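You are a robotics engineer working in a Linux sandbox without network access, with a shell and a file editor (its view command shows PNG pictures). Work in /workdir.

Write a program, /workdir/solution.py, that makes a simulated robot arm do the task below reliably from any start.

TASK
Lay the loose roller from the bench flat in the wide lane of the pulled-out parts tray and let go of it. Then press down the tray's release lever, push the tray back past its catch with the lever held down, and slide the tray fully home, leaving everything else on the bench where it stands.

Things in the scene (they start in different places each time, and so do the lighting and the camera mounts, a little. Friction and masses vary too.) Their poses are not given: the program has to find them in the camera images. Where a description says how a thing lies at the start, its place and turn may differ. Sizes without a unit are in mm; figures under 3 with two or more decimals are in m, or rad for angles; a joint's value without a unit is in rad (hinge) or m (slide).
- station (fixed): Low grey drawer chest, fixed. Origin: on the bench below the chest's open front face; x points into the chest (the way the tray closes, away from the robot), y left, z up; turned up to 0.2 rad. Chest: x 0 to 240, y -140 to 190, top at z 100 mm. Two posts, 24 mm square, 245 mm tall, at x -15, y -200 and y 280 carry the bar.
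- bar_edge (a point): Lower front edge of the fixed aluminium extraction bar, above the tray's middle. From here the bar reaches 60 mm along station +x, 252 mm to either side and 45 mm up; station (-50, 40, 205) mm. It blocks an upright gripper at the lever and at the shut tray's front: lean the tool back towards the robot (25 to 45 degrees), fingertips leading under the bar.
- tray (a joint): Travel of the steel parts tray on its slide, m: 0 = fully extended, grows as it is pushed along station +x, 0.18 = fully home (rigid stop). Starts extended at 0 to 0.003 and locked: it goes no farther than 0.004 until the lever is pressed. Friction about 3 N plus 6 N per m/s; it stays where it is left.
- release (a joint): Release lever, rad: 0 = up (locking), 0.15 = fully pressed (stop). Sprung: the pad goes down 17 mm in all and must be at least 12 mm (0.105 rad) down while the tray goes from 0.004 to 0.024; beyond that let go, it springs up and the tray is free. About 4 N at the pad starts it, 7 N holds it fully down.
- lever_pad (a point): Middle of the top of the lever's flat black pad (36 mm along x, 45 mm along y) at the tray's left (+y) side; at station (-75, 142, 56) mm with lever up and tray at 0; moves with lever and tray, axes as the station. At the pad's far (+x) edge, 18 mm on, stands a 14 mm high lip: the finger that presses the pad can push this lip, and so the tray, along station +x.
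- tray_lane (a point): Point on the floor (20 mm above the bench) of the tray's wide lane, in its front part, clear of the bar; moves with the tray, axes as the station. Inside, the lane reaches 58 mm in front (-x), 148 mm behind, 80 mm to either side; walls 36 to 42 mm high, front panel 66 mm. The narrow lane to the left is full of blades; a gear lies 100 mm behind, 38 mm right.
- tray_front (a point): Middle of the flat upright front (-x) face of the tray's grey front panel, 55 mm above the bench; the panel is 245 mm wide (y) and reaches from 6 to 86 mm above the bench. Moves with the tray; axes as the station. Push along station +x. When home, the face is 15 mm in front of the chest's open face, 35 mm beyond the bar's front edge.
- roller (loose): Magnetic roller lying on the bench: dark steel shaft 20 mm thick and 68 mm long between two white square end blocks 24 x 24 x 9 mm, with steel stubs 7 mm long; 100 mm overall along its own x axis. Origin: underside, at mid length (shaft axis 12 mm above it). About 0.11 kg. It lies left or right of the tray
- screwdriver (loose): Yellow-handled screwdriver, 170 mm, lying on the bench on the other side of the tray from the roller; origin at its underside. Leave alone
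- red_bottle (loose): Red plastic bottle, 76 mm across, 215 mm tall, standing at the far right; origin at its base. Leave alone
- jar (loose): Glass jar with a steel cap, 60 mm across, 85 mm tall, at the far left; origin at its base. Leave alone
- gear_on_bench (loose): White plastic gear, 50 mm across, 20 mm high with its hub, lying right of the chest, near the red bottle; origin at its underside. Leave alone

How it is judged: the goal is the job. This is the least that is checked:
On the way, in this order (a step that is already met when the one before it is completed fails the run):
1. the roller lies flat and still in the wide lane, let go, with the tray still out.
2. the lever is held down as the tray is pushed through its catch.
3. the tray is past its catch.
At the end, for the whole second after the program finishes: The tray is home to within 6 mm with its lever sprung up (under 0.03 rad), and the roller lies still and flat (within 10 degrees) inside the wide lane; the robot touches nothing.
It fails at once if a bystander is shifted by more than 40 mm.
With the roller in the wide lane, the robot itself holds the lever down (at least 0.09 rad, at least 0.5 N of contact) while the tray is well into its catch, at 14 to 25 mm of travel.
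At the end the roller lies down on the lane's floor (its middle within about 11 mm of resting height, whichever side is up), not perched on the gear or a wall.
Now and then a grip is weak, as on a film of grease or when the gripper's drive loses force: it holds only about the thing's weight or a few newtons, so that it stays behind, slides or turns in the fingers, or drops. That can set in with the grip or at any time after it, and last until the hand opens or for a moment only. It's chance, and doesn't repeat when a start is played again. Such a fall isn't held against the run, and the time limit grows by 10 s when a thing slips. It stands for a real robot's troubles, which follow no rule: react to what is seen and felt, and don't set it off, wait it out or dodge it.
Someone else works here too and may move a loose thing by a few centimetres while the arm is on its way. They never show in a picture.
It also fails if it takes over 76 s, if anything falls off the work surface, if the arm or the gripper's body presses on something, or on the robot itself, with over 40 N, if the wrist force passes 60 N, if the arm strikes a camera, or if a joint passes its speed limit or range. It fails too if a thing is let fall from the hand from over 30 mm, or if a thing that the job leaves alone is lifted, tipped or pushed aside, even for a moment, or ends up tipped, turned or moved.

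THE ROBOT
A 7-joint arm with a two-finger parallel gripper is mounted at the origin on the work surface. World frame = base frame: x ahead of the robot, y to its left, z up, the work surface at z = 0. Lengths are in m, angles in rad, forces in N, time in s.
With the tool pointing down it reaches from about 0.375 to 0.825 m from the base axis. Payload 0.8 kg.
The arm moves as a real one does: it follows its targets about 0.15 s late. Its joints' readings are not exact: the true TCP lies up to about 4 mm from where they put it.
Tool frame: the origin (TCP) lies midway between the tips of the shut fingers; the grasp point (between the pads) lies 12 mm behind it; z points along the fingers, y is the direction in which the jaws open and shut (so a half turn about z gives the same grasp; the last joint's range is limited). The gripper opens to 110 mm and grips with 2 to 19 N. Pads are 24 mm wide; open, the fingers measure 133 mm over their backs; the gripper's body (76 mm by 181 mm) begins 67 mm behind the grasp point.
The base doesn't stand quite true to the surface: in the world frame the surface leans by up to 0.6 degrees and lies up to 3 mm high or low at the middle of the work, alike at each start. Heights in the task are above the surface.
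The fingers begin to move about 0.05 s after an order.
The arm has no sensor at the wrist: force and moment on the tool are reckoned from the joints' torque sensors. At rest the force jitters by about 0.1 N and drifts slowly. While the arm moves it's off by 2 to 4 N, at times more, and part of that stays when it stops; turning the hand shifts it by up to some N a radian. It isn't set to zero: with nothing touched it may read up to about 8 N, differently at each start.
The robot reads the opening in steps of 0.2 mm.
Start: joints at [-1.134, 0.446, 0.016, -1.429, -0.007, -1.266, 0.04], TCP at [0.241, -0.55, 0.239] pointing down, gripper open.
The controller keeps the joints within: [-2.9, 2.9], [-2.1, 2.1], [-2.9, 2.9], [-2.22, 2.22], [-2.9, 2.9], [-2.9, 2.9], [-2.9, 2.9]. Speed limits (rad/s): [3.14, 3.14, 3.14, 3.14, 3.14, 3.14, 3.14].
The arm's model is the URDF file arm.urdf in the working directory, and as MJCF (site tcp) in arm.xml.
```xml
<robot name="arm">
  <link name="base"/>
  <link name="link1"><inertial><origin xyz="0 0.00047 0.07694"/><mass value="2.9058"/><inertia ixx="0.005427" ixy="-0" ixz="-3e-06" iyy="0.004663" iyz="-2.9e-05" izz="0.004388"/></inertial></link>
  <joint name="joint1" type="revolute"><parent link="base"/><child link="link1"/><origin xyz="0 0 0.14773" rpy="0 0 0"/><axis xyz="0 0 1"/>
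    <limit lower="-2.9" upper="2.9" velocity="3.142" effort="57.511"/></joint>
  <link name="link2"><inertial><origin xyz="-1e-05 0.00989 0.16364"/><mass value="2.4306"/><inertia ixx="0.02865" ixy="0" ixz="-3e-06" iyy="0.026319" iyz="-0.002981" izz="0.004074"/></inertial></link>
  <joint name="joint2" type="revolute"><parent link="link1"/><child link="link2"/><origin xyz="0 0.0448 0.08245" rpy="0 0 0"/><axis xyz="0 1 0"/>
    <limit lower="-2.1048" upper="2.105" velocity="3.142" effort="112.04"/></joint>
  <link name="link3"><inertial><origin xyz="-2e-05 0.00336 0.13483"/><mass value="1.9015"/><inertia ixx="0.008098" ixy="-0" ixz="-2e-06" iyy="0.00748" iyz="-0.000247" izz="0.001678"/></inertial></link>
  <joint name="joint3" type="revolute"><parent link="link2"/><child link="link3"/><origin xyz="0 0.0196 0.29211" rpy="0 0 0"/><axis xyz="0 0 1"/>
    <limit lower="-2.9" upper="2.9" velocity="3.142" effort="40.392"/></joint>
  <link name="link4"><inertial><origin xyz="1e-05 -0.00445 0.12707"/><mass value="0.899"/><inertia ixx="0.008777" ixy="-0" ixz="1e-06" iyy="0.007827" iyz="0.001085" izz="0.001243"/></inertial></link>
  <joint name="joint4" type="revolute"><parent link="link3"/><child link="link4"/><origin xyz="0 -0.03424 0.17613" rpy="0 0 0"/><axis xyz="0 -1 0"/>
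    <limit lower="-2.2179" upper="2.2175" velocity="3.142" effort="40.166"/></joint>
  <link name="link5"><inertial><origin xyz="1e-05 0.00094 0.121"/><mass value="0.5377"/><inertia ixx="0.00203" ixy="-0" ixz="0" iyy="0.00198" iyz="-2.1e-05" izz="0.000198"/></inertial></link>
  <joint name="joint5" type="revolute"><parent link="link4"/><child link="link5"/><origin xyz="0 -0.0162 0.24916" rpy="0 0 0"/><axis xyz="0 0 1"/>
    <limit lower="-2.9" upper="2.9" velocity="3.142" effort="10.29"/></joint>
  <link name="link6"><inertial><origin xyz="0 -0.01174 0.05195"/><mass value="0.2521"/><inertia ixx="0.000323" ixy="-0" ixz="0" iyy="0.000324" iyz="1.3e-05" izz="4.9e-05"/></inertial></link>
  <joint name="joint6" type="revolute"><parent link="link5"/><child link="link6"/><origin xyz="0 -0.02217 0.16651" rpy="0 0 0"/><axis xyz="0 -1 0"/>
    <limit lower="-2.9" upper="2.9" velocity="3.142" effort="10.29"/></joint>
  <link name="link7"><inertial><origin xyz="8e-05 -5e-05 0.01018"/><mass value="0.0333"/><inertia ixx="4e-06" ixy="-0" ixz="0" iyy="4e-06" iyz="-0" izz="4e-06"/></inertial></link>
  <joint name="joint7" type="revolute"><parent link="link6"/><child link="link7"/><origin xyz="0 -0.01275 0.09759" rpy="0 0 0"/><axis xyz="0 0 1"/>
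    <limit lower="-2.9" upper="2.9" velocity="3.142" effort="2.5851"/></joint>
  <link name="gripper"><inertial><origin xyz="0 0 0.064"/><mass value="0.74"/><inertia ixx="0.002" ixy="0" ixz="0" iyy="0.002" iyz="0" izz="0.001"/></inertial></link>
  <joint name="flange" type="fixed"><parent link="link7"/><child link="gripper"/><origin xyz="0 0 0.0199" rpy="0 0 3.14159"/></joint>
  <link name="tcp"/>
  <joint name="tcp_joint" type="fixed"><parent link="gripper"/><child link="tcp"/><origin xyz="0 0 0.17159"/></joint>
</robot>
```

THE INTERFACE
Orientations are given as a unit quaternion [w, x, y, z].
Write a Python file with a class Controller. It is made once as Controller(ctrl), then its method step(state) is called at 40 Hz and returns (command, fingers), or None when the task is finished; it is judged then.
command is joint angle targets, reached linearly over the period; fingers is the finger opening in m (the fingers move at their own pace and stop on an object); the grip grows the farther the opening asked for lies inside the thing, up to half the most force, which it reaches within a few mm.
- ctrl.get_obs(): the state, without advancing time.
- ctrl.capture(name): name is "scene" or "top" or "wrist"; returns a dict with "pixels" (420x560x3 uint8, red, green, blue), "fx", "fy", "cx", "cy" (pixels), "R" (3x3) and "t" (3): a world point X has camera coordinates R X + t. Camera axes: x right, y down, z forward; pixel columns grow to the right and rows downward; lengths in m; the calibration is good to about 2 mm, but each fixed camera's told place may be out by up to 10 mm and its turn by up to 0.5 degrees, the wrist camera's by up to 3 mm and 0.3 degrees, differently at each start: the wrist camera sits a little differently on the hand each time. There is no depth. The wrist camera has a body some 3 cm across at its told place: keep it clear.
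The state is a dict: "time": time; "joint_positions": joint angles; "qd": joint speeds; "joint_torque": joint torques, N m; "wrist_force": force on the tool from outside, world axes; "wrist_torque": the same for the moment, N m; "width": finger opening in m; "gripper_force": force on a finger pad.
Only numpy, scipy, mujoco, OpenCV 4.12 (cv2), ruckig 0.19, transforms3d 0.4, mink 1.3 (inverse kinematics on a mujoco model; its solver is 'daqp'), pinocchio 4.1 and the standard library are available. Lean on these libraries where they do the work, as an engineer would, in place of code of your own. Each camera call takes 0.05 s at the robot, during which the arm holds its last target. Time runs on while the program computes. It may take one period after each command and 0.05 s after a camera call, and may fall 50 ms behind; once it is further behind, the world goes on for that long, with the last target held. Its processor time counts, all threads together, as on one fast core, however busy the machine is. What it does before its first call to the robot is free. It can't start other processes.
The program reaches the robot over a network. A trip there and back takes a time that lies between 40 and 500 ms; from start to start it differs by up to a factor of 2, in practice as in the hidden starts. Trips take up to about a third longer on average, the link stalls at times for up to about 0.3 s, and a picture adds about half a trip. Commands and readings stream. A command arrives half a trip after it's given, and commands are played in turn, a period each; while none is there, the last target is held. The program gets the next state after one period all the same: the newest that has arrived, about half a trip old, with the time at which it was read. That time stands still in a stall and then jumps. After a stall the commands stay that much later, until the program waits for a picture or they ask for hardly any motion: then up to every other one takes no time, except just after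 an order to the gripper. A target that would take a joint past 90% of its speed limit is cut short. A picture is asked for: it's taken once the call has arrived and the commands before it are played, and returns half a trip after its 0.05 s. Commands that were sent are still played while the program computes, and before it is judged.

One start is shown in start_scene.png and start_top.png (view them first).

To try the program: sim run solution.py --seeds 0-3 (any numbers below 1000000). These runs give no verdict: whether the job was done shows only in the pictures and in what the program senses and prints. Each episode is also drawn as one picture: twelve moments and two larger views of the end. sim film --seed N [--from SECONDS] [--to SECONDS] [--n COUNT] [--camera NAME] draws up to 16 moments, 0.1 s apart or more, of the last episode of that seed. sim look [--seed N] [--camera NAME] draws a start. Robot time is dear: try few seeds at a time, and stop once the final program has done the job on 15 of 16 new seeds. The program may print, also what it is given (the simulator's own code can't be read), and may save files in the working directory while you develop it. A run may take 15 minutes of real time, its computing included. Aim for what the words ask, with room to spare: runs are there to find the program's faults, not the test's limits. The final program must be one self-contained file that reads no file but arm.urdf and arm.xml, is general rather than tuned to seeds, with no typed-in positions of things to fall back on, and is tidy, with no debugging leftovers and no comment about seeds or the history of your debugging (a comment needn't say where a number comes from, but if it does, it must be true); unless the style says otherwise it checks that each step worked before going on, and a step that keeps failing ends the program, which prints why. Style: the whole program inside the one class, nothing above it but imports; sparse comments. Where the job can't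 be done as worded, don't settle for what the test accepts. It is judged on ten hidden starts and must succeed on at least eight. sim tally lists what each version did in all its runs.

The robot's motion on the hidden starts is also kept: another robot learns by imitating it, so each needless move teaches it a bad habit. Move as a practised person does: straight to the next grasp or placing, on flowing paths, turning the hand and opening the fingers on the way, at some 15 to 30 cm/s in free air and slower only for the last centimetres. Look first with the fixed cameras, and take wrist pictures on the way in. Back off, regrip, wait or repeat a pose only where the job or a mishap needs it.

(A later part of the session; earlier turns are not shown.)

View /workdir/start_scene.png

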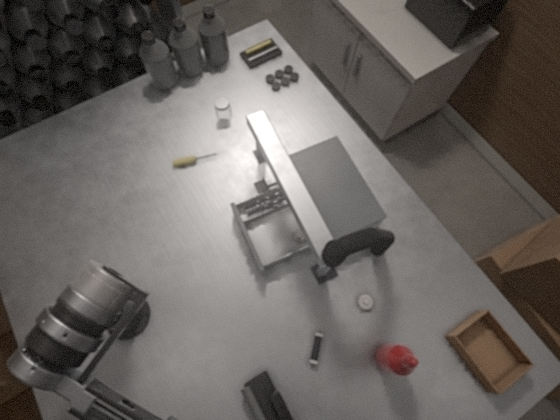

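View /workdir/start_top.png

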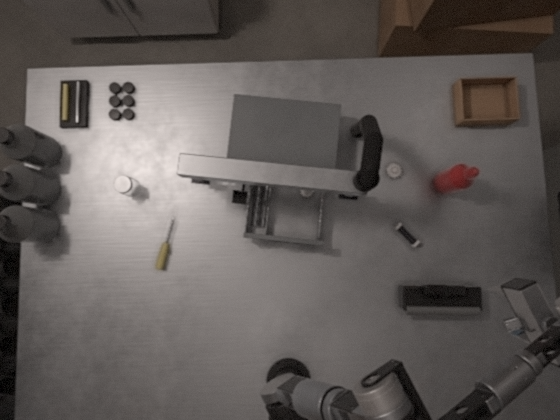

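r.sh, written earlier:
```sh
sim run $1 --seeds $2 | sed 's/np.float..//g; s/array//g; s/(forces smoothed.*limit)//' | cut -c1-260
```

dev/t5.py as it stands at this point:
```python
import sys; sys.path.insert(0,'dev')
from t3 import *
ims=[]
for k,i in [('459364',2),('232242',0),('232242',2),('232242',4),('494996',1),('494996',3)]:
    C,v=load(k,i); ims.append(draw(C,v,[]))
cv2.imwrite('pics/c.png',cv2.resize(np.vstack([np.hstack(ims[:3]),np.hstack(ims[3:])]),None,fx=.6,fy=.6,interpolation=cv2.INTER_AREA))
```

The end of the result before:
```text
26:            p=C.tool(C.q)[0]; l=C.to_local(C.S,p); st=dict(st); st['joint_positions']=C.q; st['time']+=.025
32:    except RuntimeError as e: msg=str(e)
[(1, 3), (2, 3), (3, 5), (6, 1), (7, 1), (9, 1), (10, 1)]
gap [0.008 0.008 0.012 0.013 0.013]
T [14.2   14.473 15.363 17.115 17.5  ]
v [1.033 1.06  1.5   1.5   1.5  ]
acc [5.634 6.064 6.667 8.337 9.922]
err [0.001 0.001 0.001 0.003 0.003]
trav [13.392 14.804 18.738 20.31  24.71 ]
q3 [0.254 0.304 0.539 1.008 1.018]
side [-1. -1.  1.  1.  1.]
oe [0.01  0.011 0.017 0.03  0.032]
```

```bash
cd /workdir && md5sum solution.py && bash dev/r.sh solution.py 104-107
```

```text
398e6a308e7387f72997bd42ec91ed30  solution.py
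seed 104: ran (20.22 s, 0.33 s of it while the program computed)
  peaks : {'wrist_N': 17.83, 'joint_speed': 0.39}
  printed:
     11.7 s  the roller lies in the lane
     14.3 s  the tray is past its catch
     18.9 s  the tray is home, seen at 179 mm
seed 105: ran (20.07 s, 0.33 s of it while the program computed)
  peaks : {'wrist_N': 17.56, 'joint_speed': 0.32}; upsets: ['roller was moved 29 mm at 3.6 s']
  printed:
     11.7 s  the roller lies in the lane
     14.2 s  the tray is past its catch
     18.7 s  the tray is home, seen at 179 mm
seed 106: ran (21.27 s, 0.33 s of it while the program computed)
  peaks : {'wrist_N': 18.94, 'joint_speed': 0.29}
  printed:
     12.8 s  the roller lies in the lane
     15.2 s  the tray is past its catch
     19.9 s  the tray is home, seen at 187 mm
seed 107: ran (19.49 s, 0.33 s of it while the program computed)
  peaks : {'wrist_N': 16.32, 'joint_speed': 0.33}
  printed:
     11.4 s  the roller lies in the lane
     13.8 s  the tray is past its catch
     18.2 s  the tray is home, seen at 182 mm
seed 104 drawn, picture: /workdir/pics/film_50_104.png
seed 105 drawn, picture: /workdir/pics/film_50_105.png
seed 106 drawn, picture: /workdir/pics/film_50_106.png
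seed 107 drawn, picture: /workdir/pics/film_50_107.png
4 run
```

View /workdir/pics/film_50_106.png

```bash
cd /workdir && bash dev/r.sh solution.py 108-111
```

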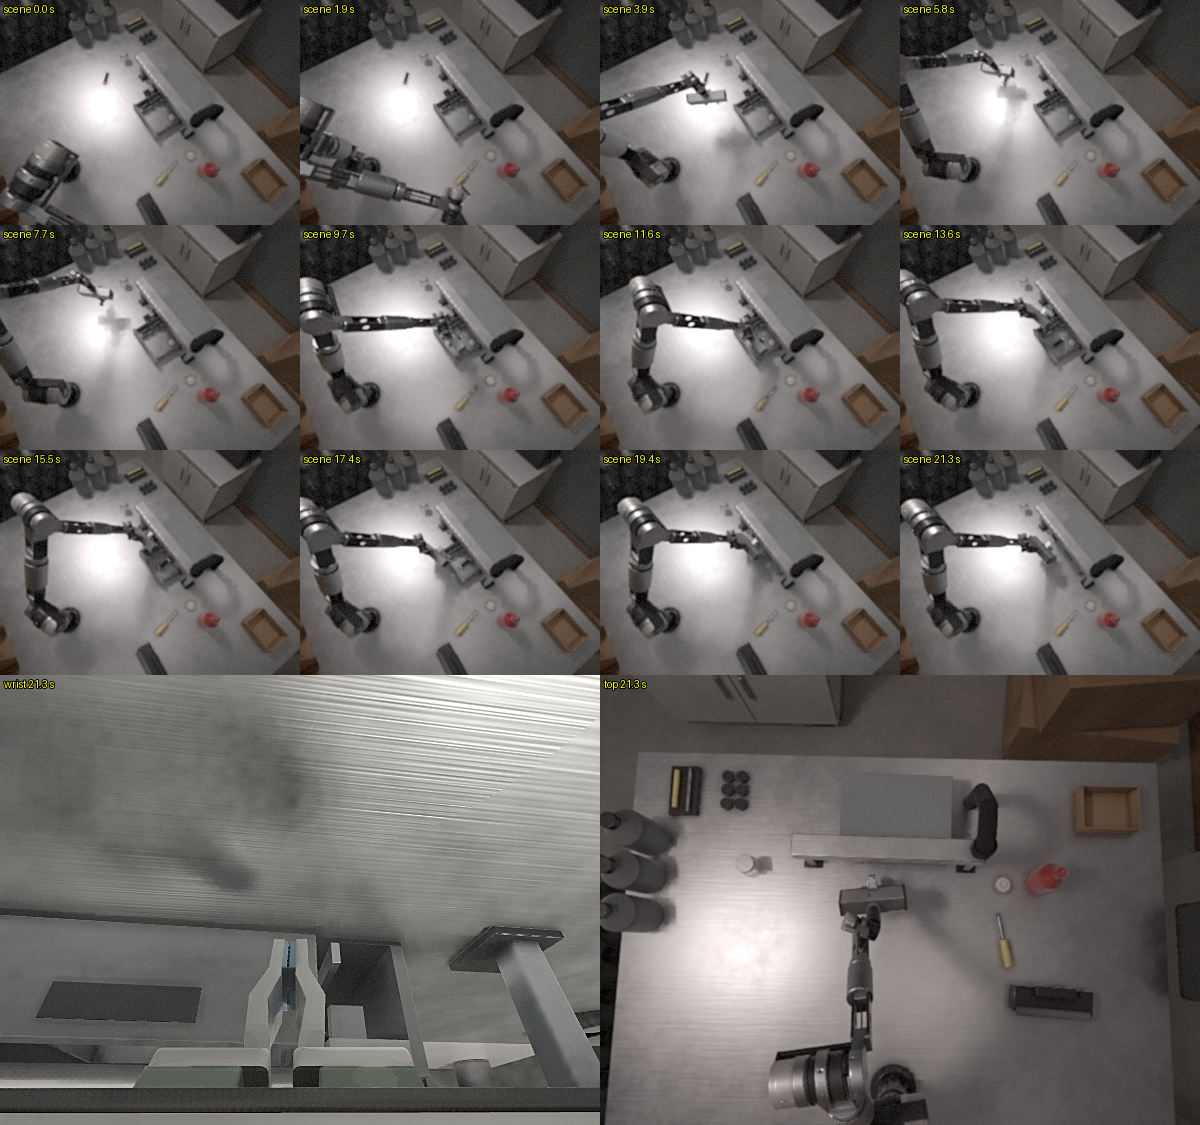

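```text
seed 108: ran (18.09 s, 0.31 s of it while the program computed)
  peaks : {'wrist_N': 16.18, 'joint_speed': 0.48}; upsets: ['roller was moved 27 mm at 1.6 s']
  printed:
     10.0 s  the roller lies in the lane
     12.4 s  the tray is past its catch
     16.8 s  the tray is home, seen at 177 mm
seed 109: ran (19.84 s, 0.42 s of it while the program computed)
  peaks : {'wrist_N': 17.5, 'joint_speed': 0.34}
  printed:
     11.4 s  the roller lies in the lane
     13.9 s  the tray is past its catch
     18.5 s  the tray is home, seen at 177 mm
seed 110: ran (18.02 s, 0.39 s of it while the program computed)
  peaks : {'wrist_N': 18.93, 'joint_speed': 0.48}
  printed:
      9.5 s  the roller lies in the lane
     12.1 s  the tray is past its catch
     16.7 s  the tray is home, seen at 181 mm
seed 111: ran (21.0 s, 0.33 s of it while the program computed)
  peaks : {'wrist_N': 19.24, 'joint_speed': 0.47}
  printed:
     12.5 s  the roller lies in the lane
     15.0 s  the tray is past its catch
     19.7 s  the tray is home, seen at 175 mm
seed 108 drawn, picture: /workdir/pics/film_54_108.png
seed 109 drawn, picture: /workdir/pics/film_54_109.png
seed 110 drawn, picture: /workdir/pics/film_54_110.png
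seed 111 drawn, picture: /workdir/pics/film_54_111.png
4 run
```

```bash
cd /workdir && bash dev/r.sh solution.py 112-115
```

```bash
cd /workdir && sim film --seed 111 --from 11 --to 21 --n 16 --camera wrist
```

```text
seed 112: ran (21.14 s, 0.3 s of it while the program computed)
  peaks : {'wrist_N': 17.51, 'joint_speed': 0.32}
  printed:
     12.4 s  the roller lies in the lane
     15.0 s  the tray is past its catch
     19.8 s  the tray is home, seen at 175 mm
seed 113: ran (18.18 s, 0.33 s of it while the program computed)
  peaks : {'wrist_N': 19.57, 'joint_speed': 0.48}
  printed:
      9.8 s  the roller lies in the lane
     12.3 s  the tray is past its catch
     16.8 s  the tray is home, seen at 177 mm
seed 114: ran (19.92 s, 0.39 s of it while the program computed)
  peaks : {'wrist_N': 16.36, 'joint_speed': 0.36}
  printed:
     11.8 s  the roller lies in the lane
     14.2 s  the tray is past its catch
     18.6 s  the tray is home, seen at 183 mm
seed 115: ran (18.03 s, 0.38 s of it while the program computed)
  peaks : {'wrist_N': 18.43, 'joint_speed': 0.48}
  printed:
      9.8 s  the roller lies in the lane
     12.1 s  the tray is past its catch
     16.7 s  the tray is home, seen at 179 mm
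seed 112 drawn, picture: /workdir/pics/film_58_112.png
seed 113 drawn, picture: /workdir/pics/film_58_113.png
seed 114 drawn, picture: /workdir/pics/film_58_114.png
seed 115 drawn, picture: /workdir/pics/film_58_115.png
4 run
```

```text
picture: /workdir/pics/part_5_111.png
```

View /workdir/pics/part_5_111.png

```bash
cd /workdir && bash dev/r.sh solution.py 116-119; sim tally; md5sum solution.py
```

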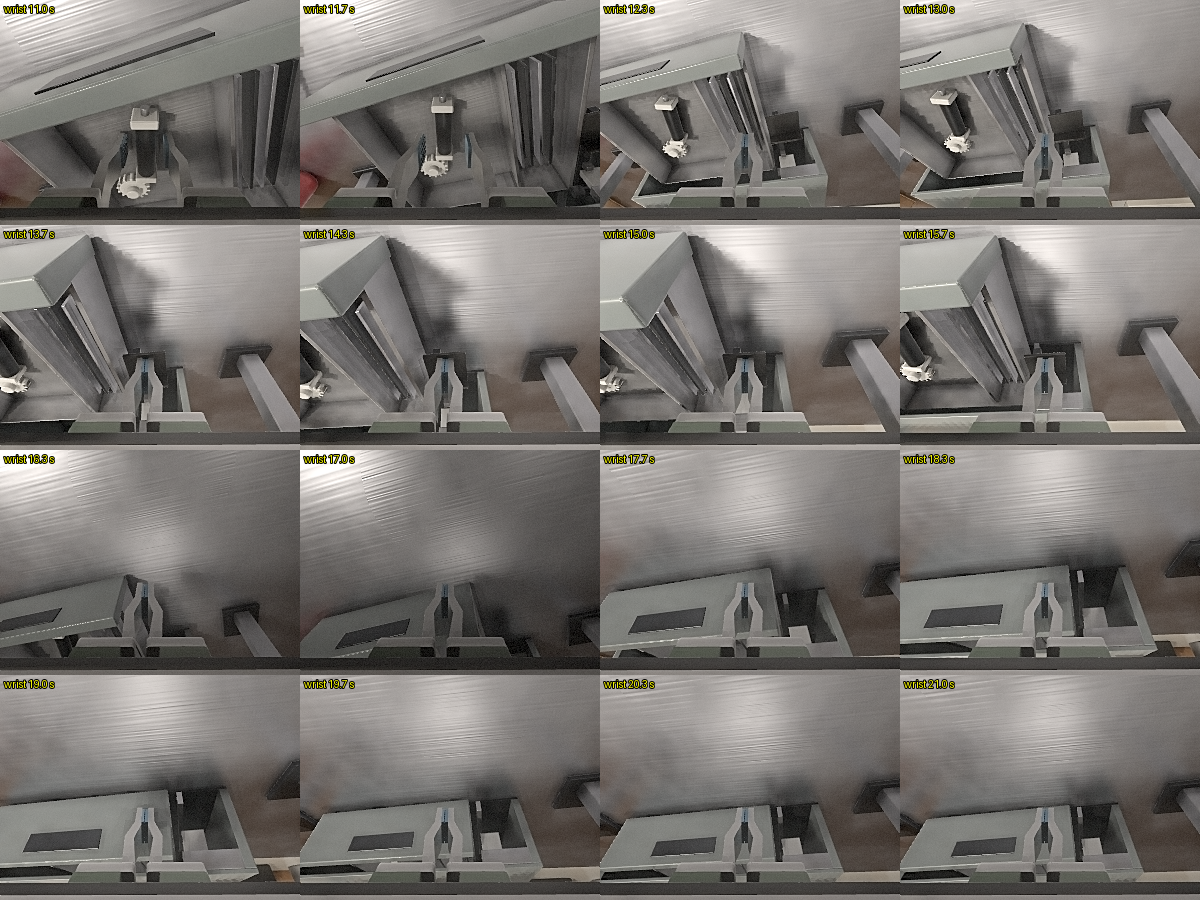

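```text
seed 116: ran (17.18 s, 0.36 s of it while the program computed)
  peaks : {'wrist_N': 19.56, 'joint_speed': 0.4}
  printed:
      9.0 s  the roller lies in the lane
     11.4 s  the tray is past its catch
     15.8 s  the tray is home, seen at 173 mm
seed 117: ran (17.49 s, 0.38 s of it while the program computed)
  peaks : {'wrist_N': 17.23, 'joint_speed': 0.48}; upsets: ['roller was moved 29 mm at 1.8 s']
  printed:
      9.4 s  the roller lies in the lane
     11.8 s  the tray is past its catch
     16.2 s  the tray is home, seen at 178 mm
seed 118: ran (18.25 s, 0.3 s of it while the program computed)
  peaks : {'wrist_N': 21.33, 'joint_speed': 0.48}; upsets: ['roller was moved 15 mm at 1.4 s']
  printed:
     10.0 s  the roller lies in the lane
     12.4 s  the tray is past its catch
     16.9 s  the tray is home, seen at 179 mm
seed 119: ran (20.19 s, 0.33 s of it while the program computed)
  peaks : {'wrist_N': 18.46, 'joint_speed': 0.29}; upsets: ['roller was moved 27 mm at 3.7 s']
  printed:
     11.8 s  the roller lies in the lane
     14.5 s  the tray is past its catch
     18.9 s  the tray is home, seen at 178 mm
seed 116 drawn, picture: /workdir/pics/film_62_116.png
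seed 117 drawn, picture: /workdir/pics/film_62_117.png
seed 118 drawn, picture: /workdir/pics/film_62_118.png
seed 119 drawn, picture: /workdir/pics/film_62_119.png
4 run
version 1, dev/grab.py: 12 runs, on seeds 0-11; peak wrist force 0 N, highest fall 0 mm, largest shift of a thing to be left alone 0 mm
version 2, dev/explore.py: 1 runs, on seeds 3; peak wrist force 29 N, highest fall 0 mm, largest shift of a thing to be left alone 21 mm
version 3, dev/wrap.py: 14 runs, on seeds 0-9,100,103; peak wrist force 61 N, highest fall 2 mm, largest shift of a thing to be left alone 179 mm
version 4, dev/drop.py: 2 runs, on seeds 10-11; peak wrist force 21 N, highest fall 90 mm, largest shift of a thing to be left alone 179 mm
version 5, dev/drop2.py: 9 runs, on seeds 2-5; peak wrist force 29 N, highest fall 51 mm, largest shift of a thing to be left alone 179 mm
version 6, dev/weak.py: 4 runs, on seeds 0-1; peak wrist force 27 N, highest fall 0 mm, largest shift of a thing to be left alone 177 mm
version 7, solution.py: 4 runs, on seeds 100-103; peak wrist force 36 N, highest fall 0 mm, largest shift of a thing to be left alone 179 mm
version 8, solution.py as it stands: 16 runs, on seeds 104-119; peak wrist force 21 N, highest fall 0 mm, largest shift of a thing to be left alone 179 mm
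398e6a308e7387f72997bd42ec91ed30  solution.py
```

```bash
cd /workdir && python - <<'E'
import subprocess,cv2,numpy as np
T=dict(zip(range(104,120),[20.2,20.0,21.2,19.4,18.0,19.8,18.0,20.9,21.1,18.1,19.9,18.0,17.1,17.4,18.2,20.1]))
ims=[];W=[]
for s,t in T.items():
    p=subprocess.run(f'sim film --seed {s} --from 0 --to {t} --n 2 --camera top',shell=True,capture_output=True,text=True).stdout.split()[-1]
    im=cv2.imread(p); 
    if s==104: print(im.shape)
    ims.append(im)
    e=cv2.imread(__import__('glob').glob(f'pics/film_*_{s}.png')[0]); W.append(cv2.putText(cv2.resize(e[675:,:600][150:],(480,240)),str(s),(5,20),0,.7,(0,255,255),2))
np.save('data/tops.npy',np.array(ims))
cv2.imwrite('pics/ends.png',np.vstack([np.hstack(W[i:i+4]) for i in range(0,16,4)]))
cv2.imwrite('pics/c.png',ims[0])
E
```

View /workdir/pics/ends.png

View /workdir/pics/c.png

```text
(450, 1200, 3)
```

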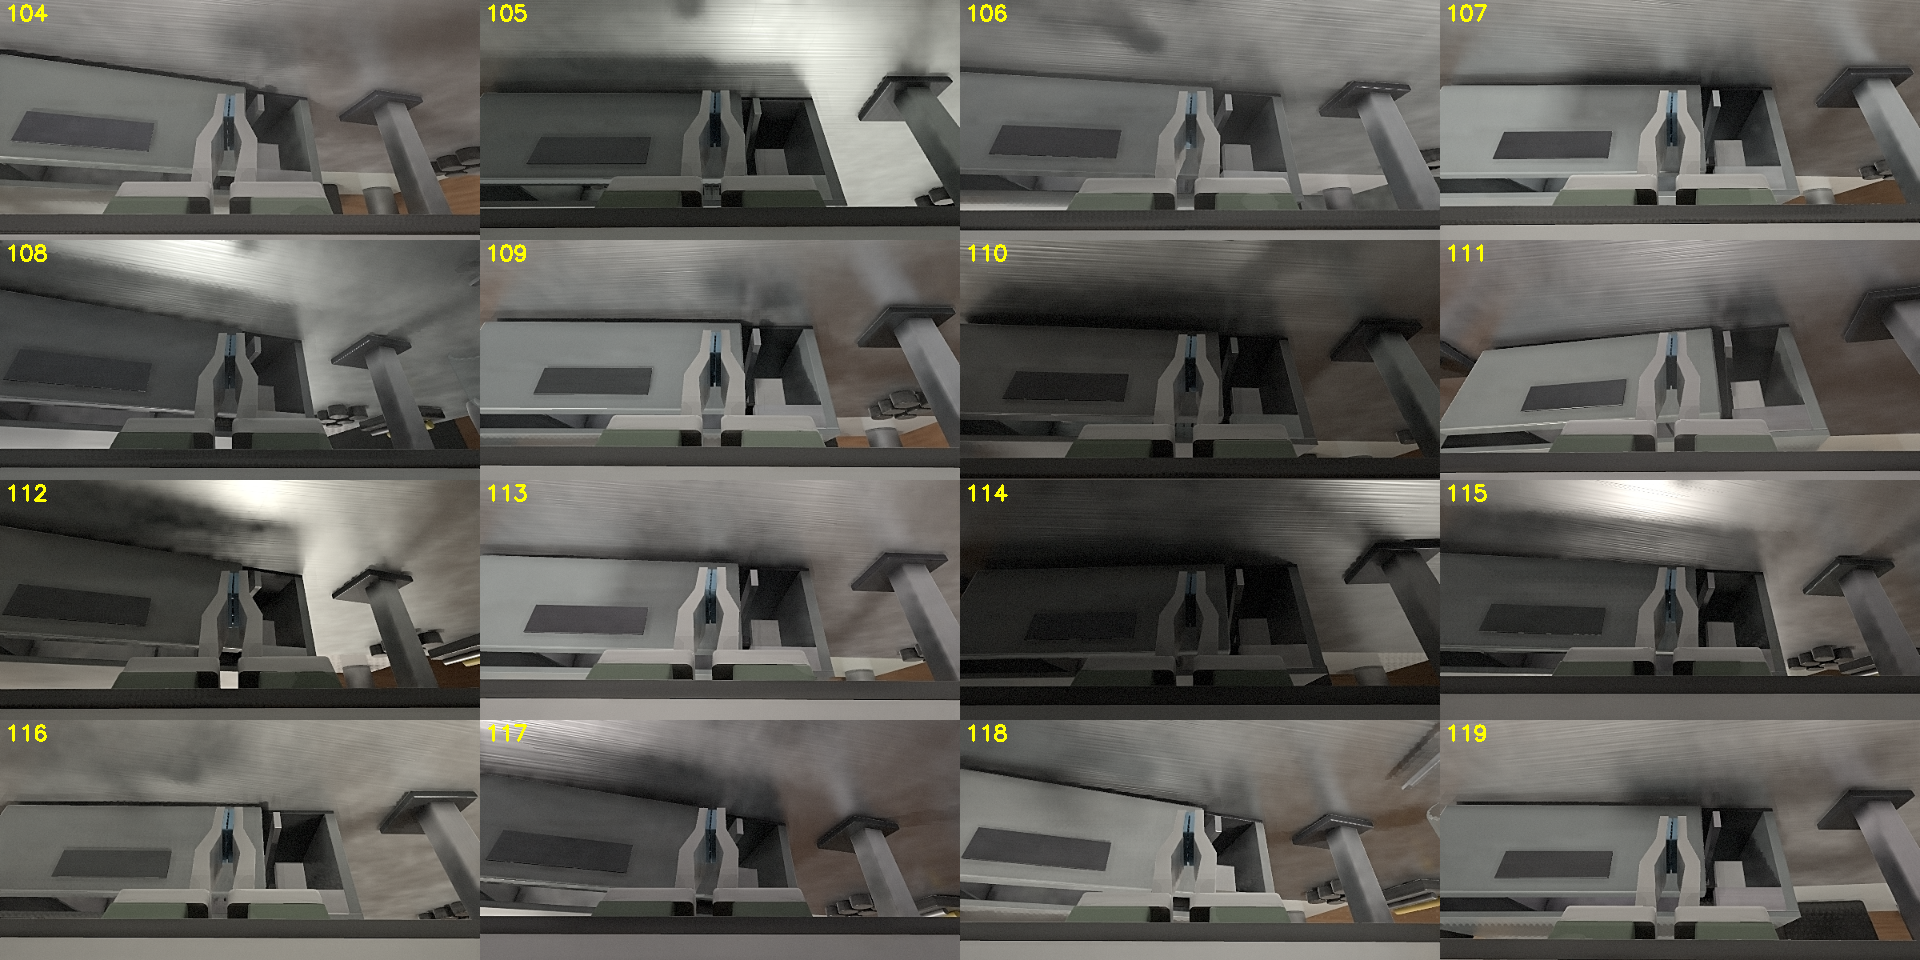

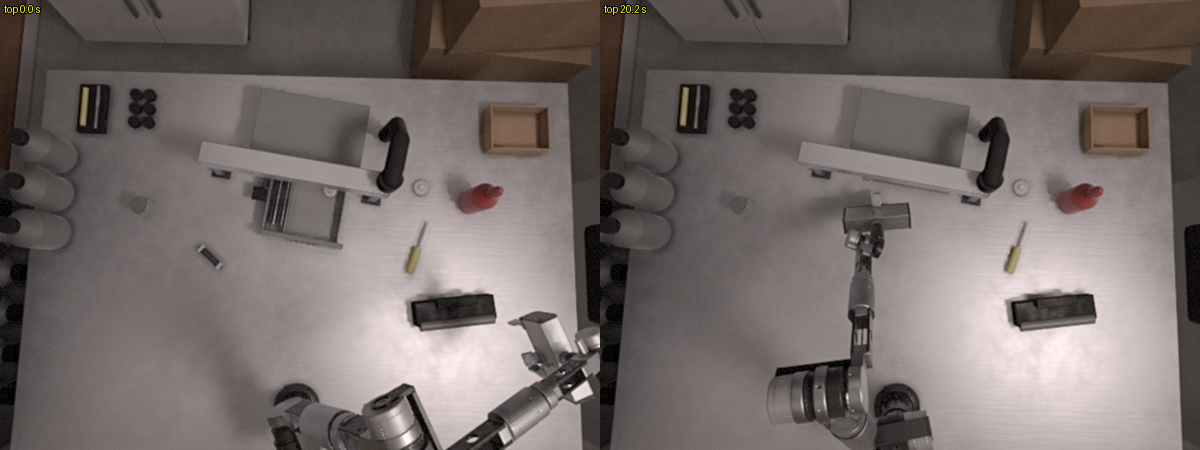

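```bash
cd /workdir && python - <<'E'
import cv2,numpy as np
A=np.load('data/tops.npy');O=[]
for i,im in enumerate(A):
    a,b=(cv2.cvtColor(x,cv2.COLOR_BGR2GRAY) for x in (im[:,:600],im[:,600:]))
    O.append(cv2.putText(cv2.merge([b,b,a])[110:350,70:560].copy(),str(104+i),(5,20),0,.6,(0,255,255),2))
cv2.imwrite('pics/c.png',np.vstack([np.hstack(O[i:i+4]) for i in range(0,16,4)]))
E
awk 'length>120' solution.py | wc -l; grep -n "print\|seed" solution.py
```

View /workdir/pics/c.png

```text
0
93:            print(f'Giving up: {reason}')
98:        print(f"{self.state['time']:5.1f} s  {text}")
367:    def solve(self, pose, seed=None, rounds=20):
373:        self.arm.update(posture if seed is None else seed)
```

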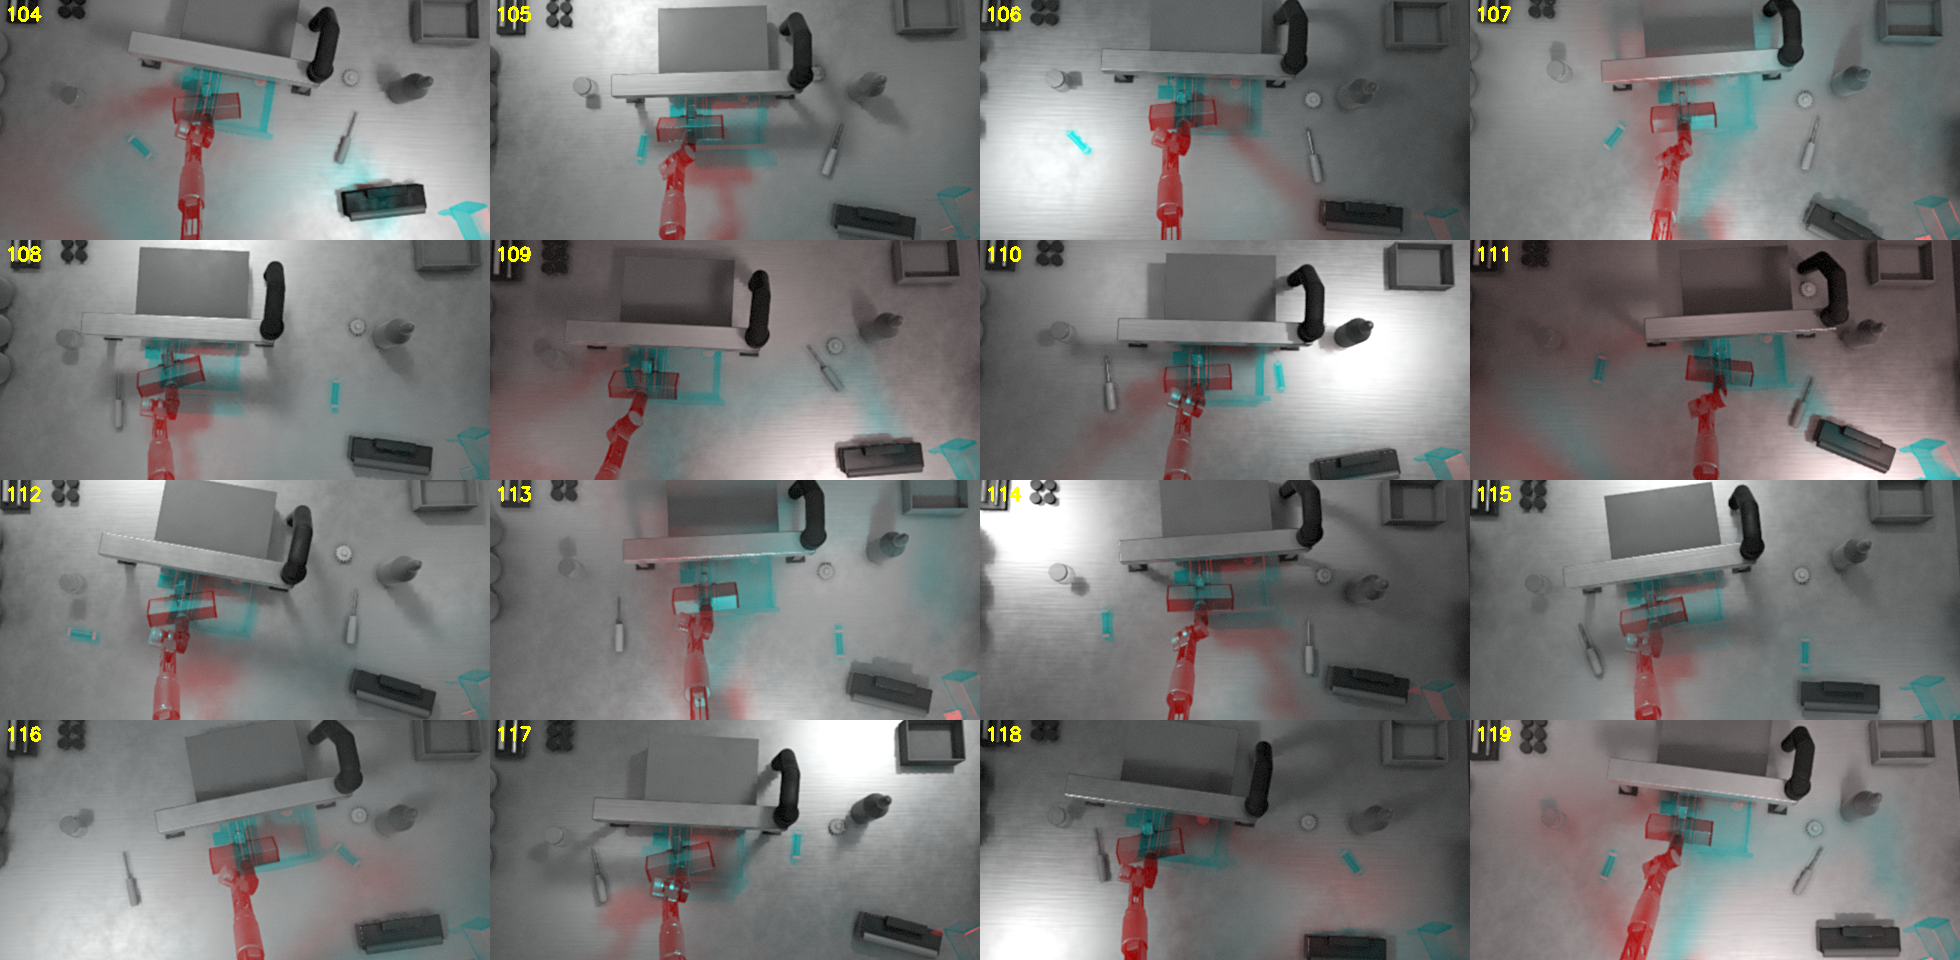

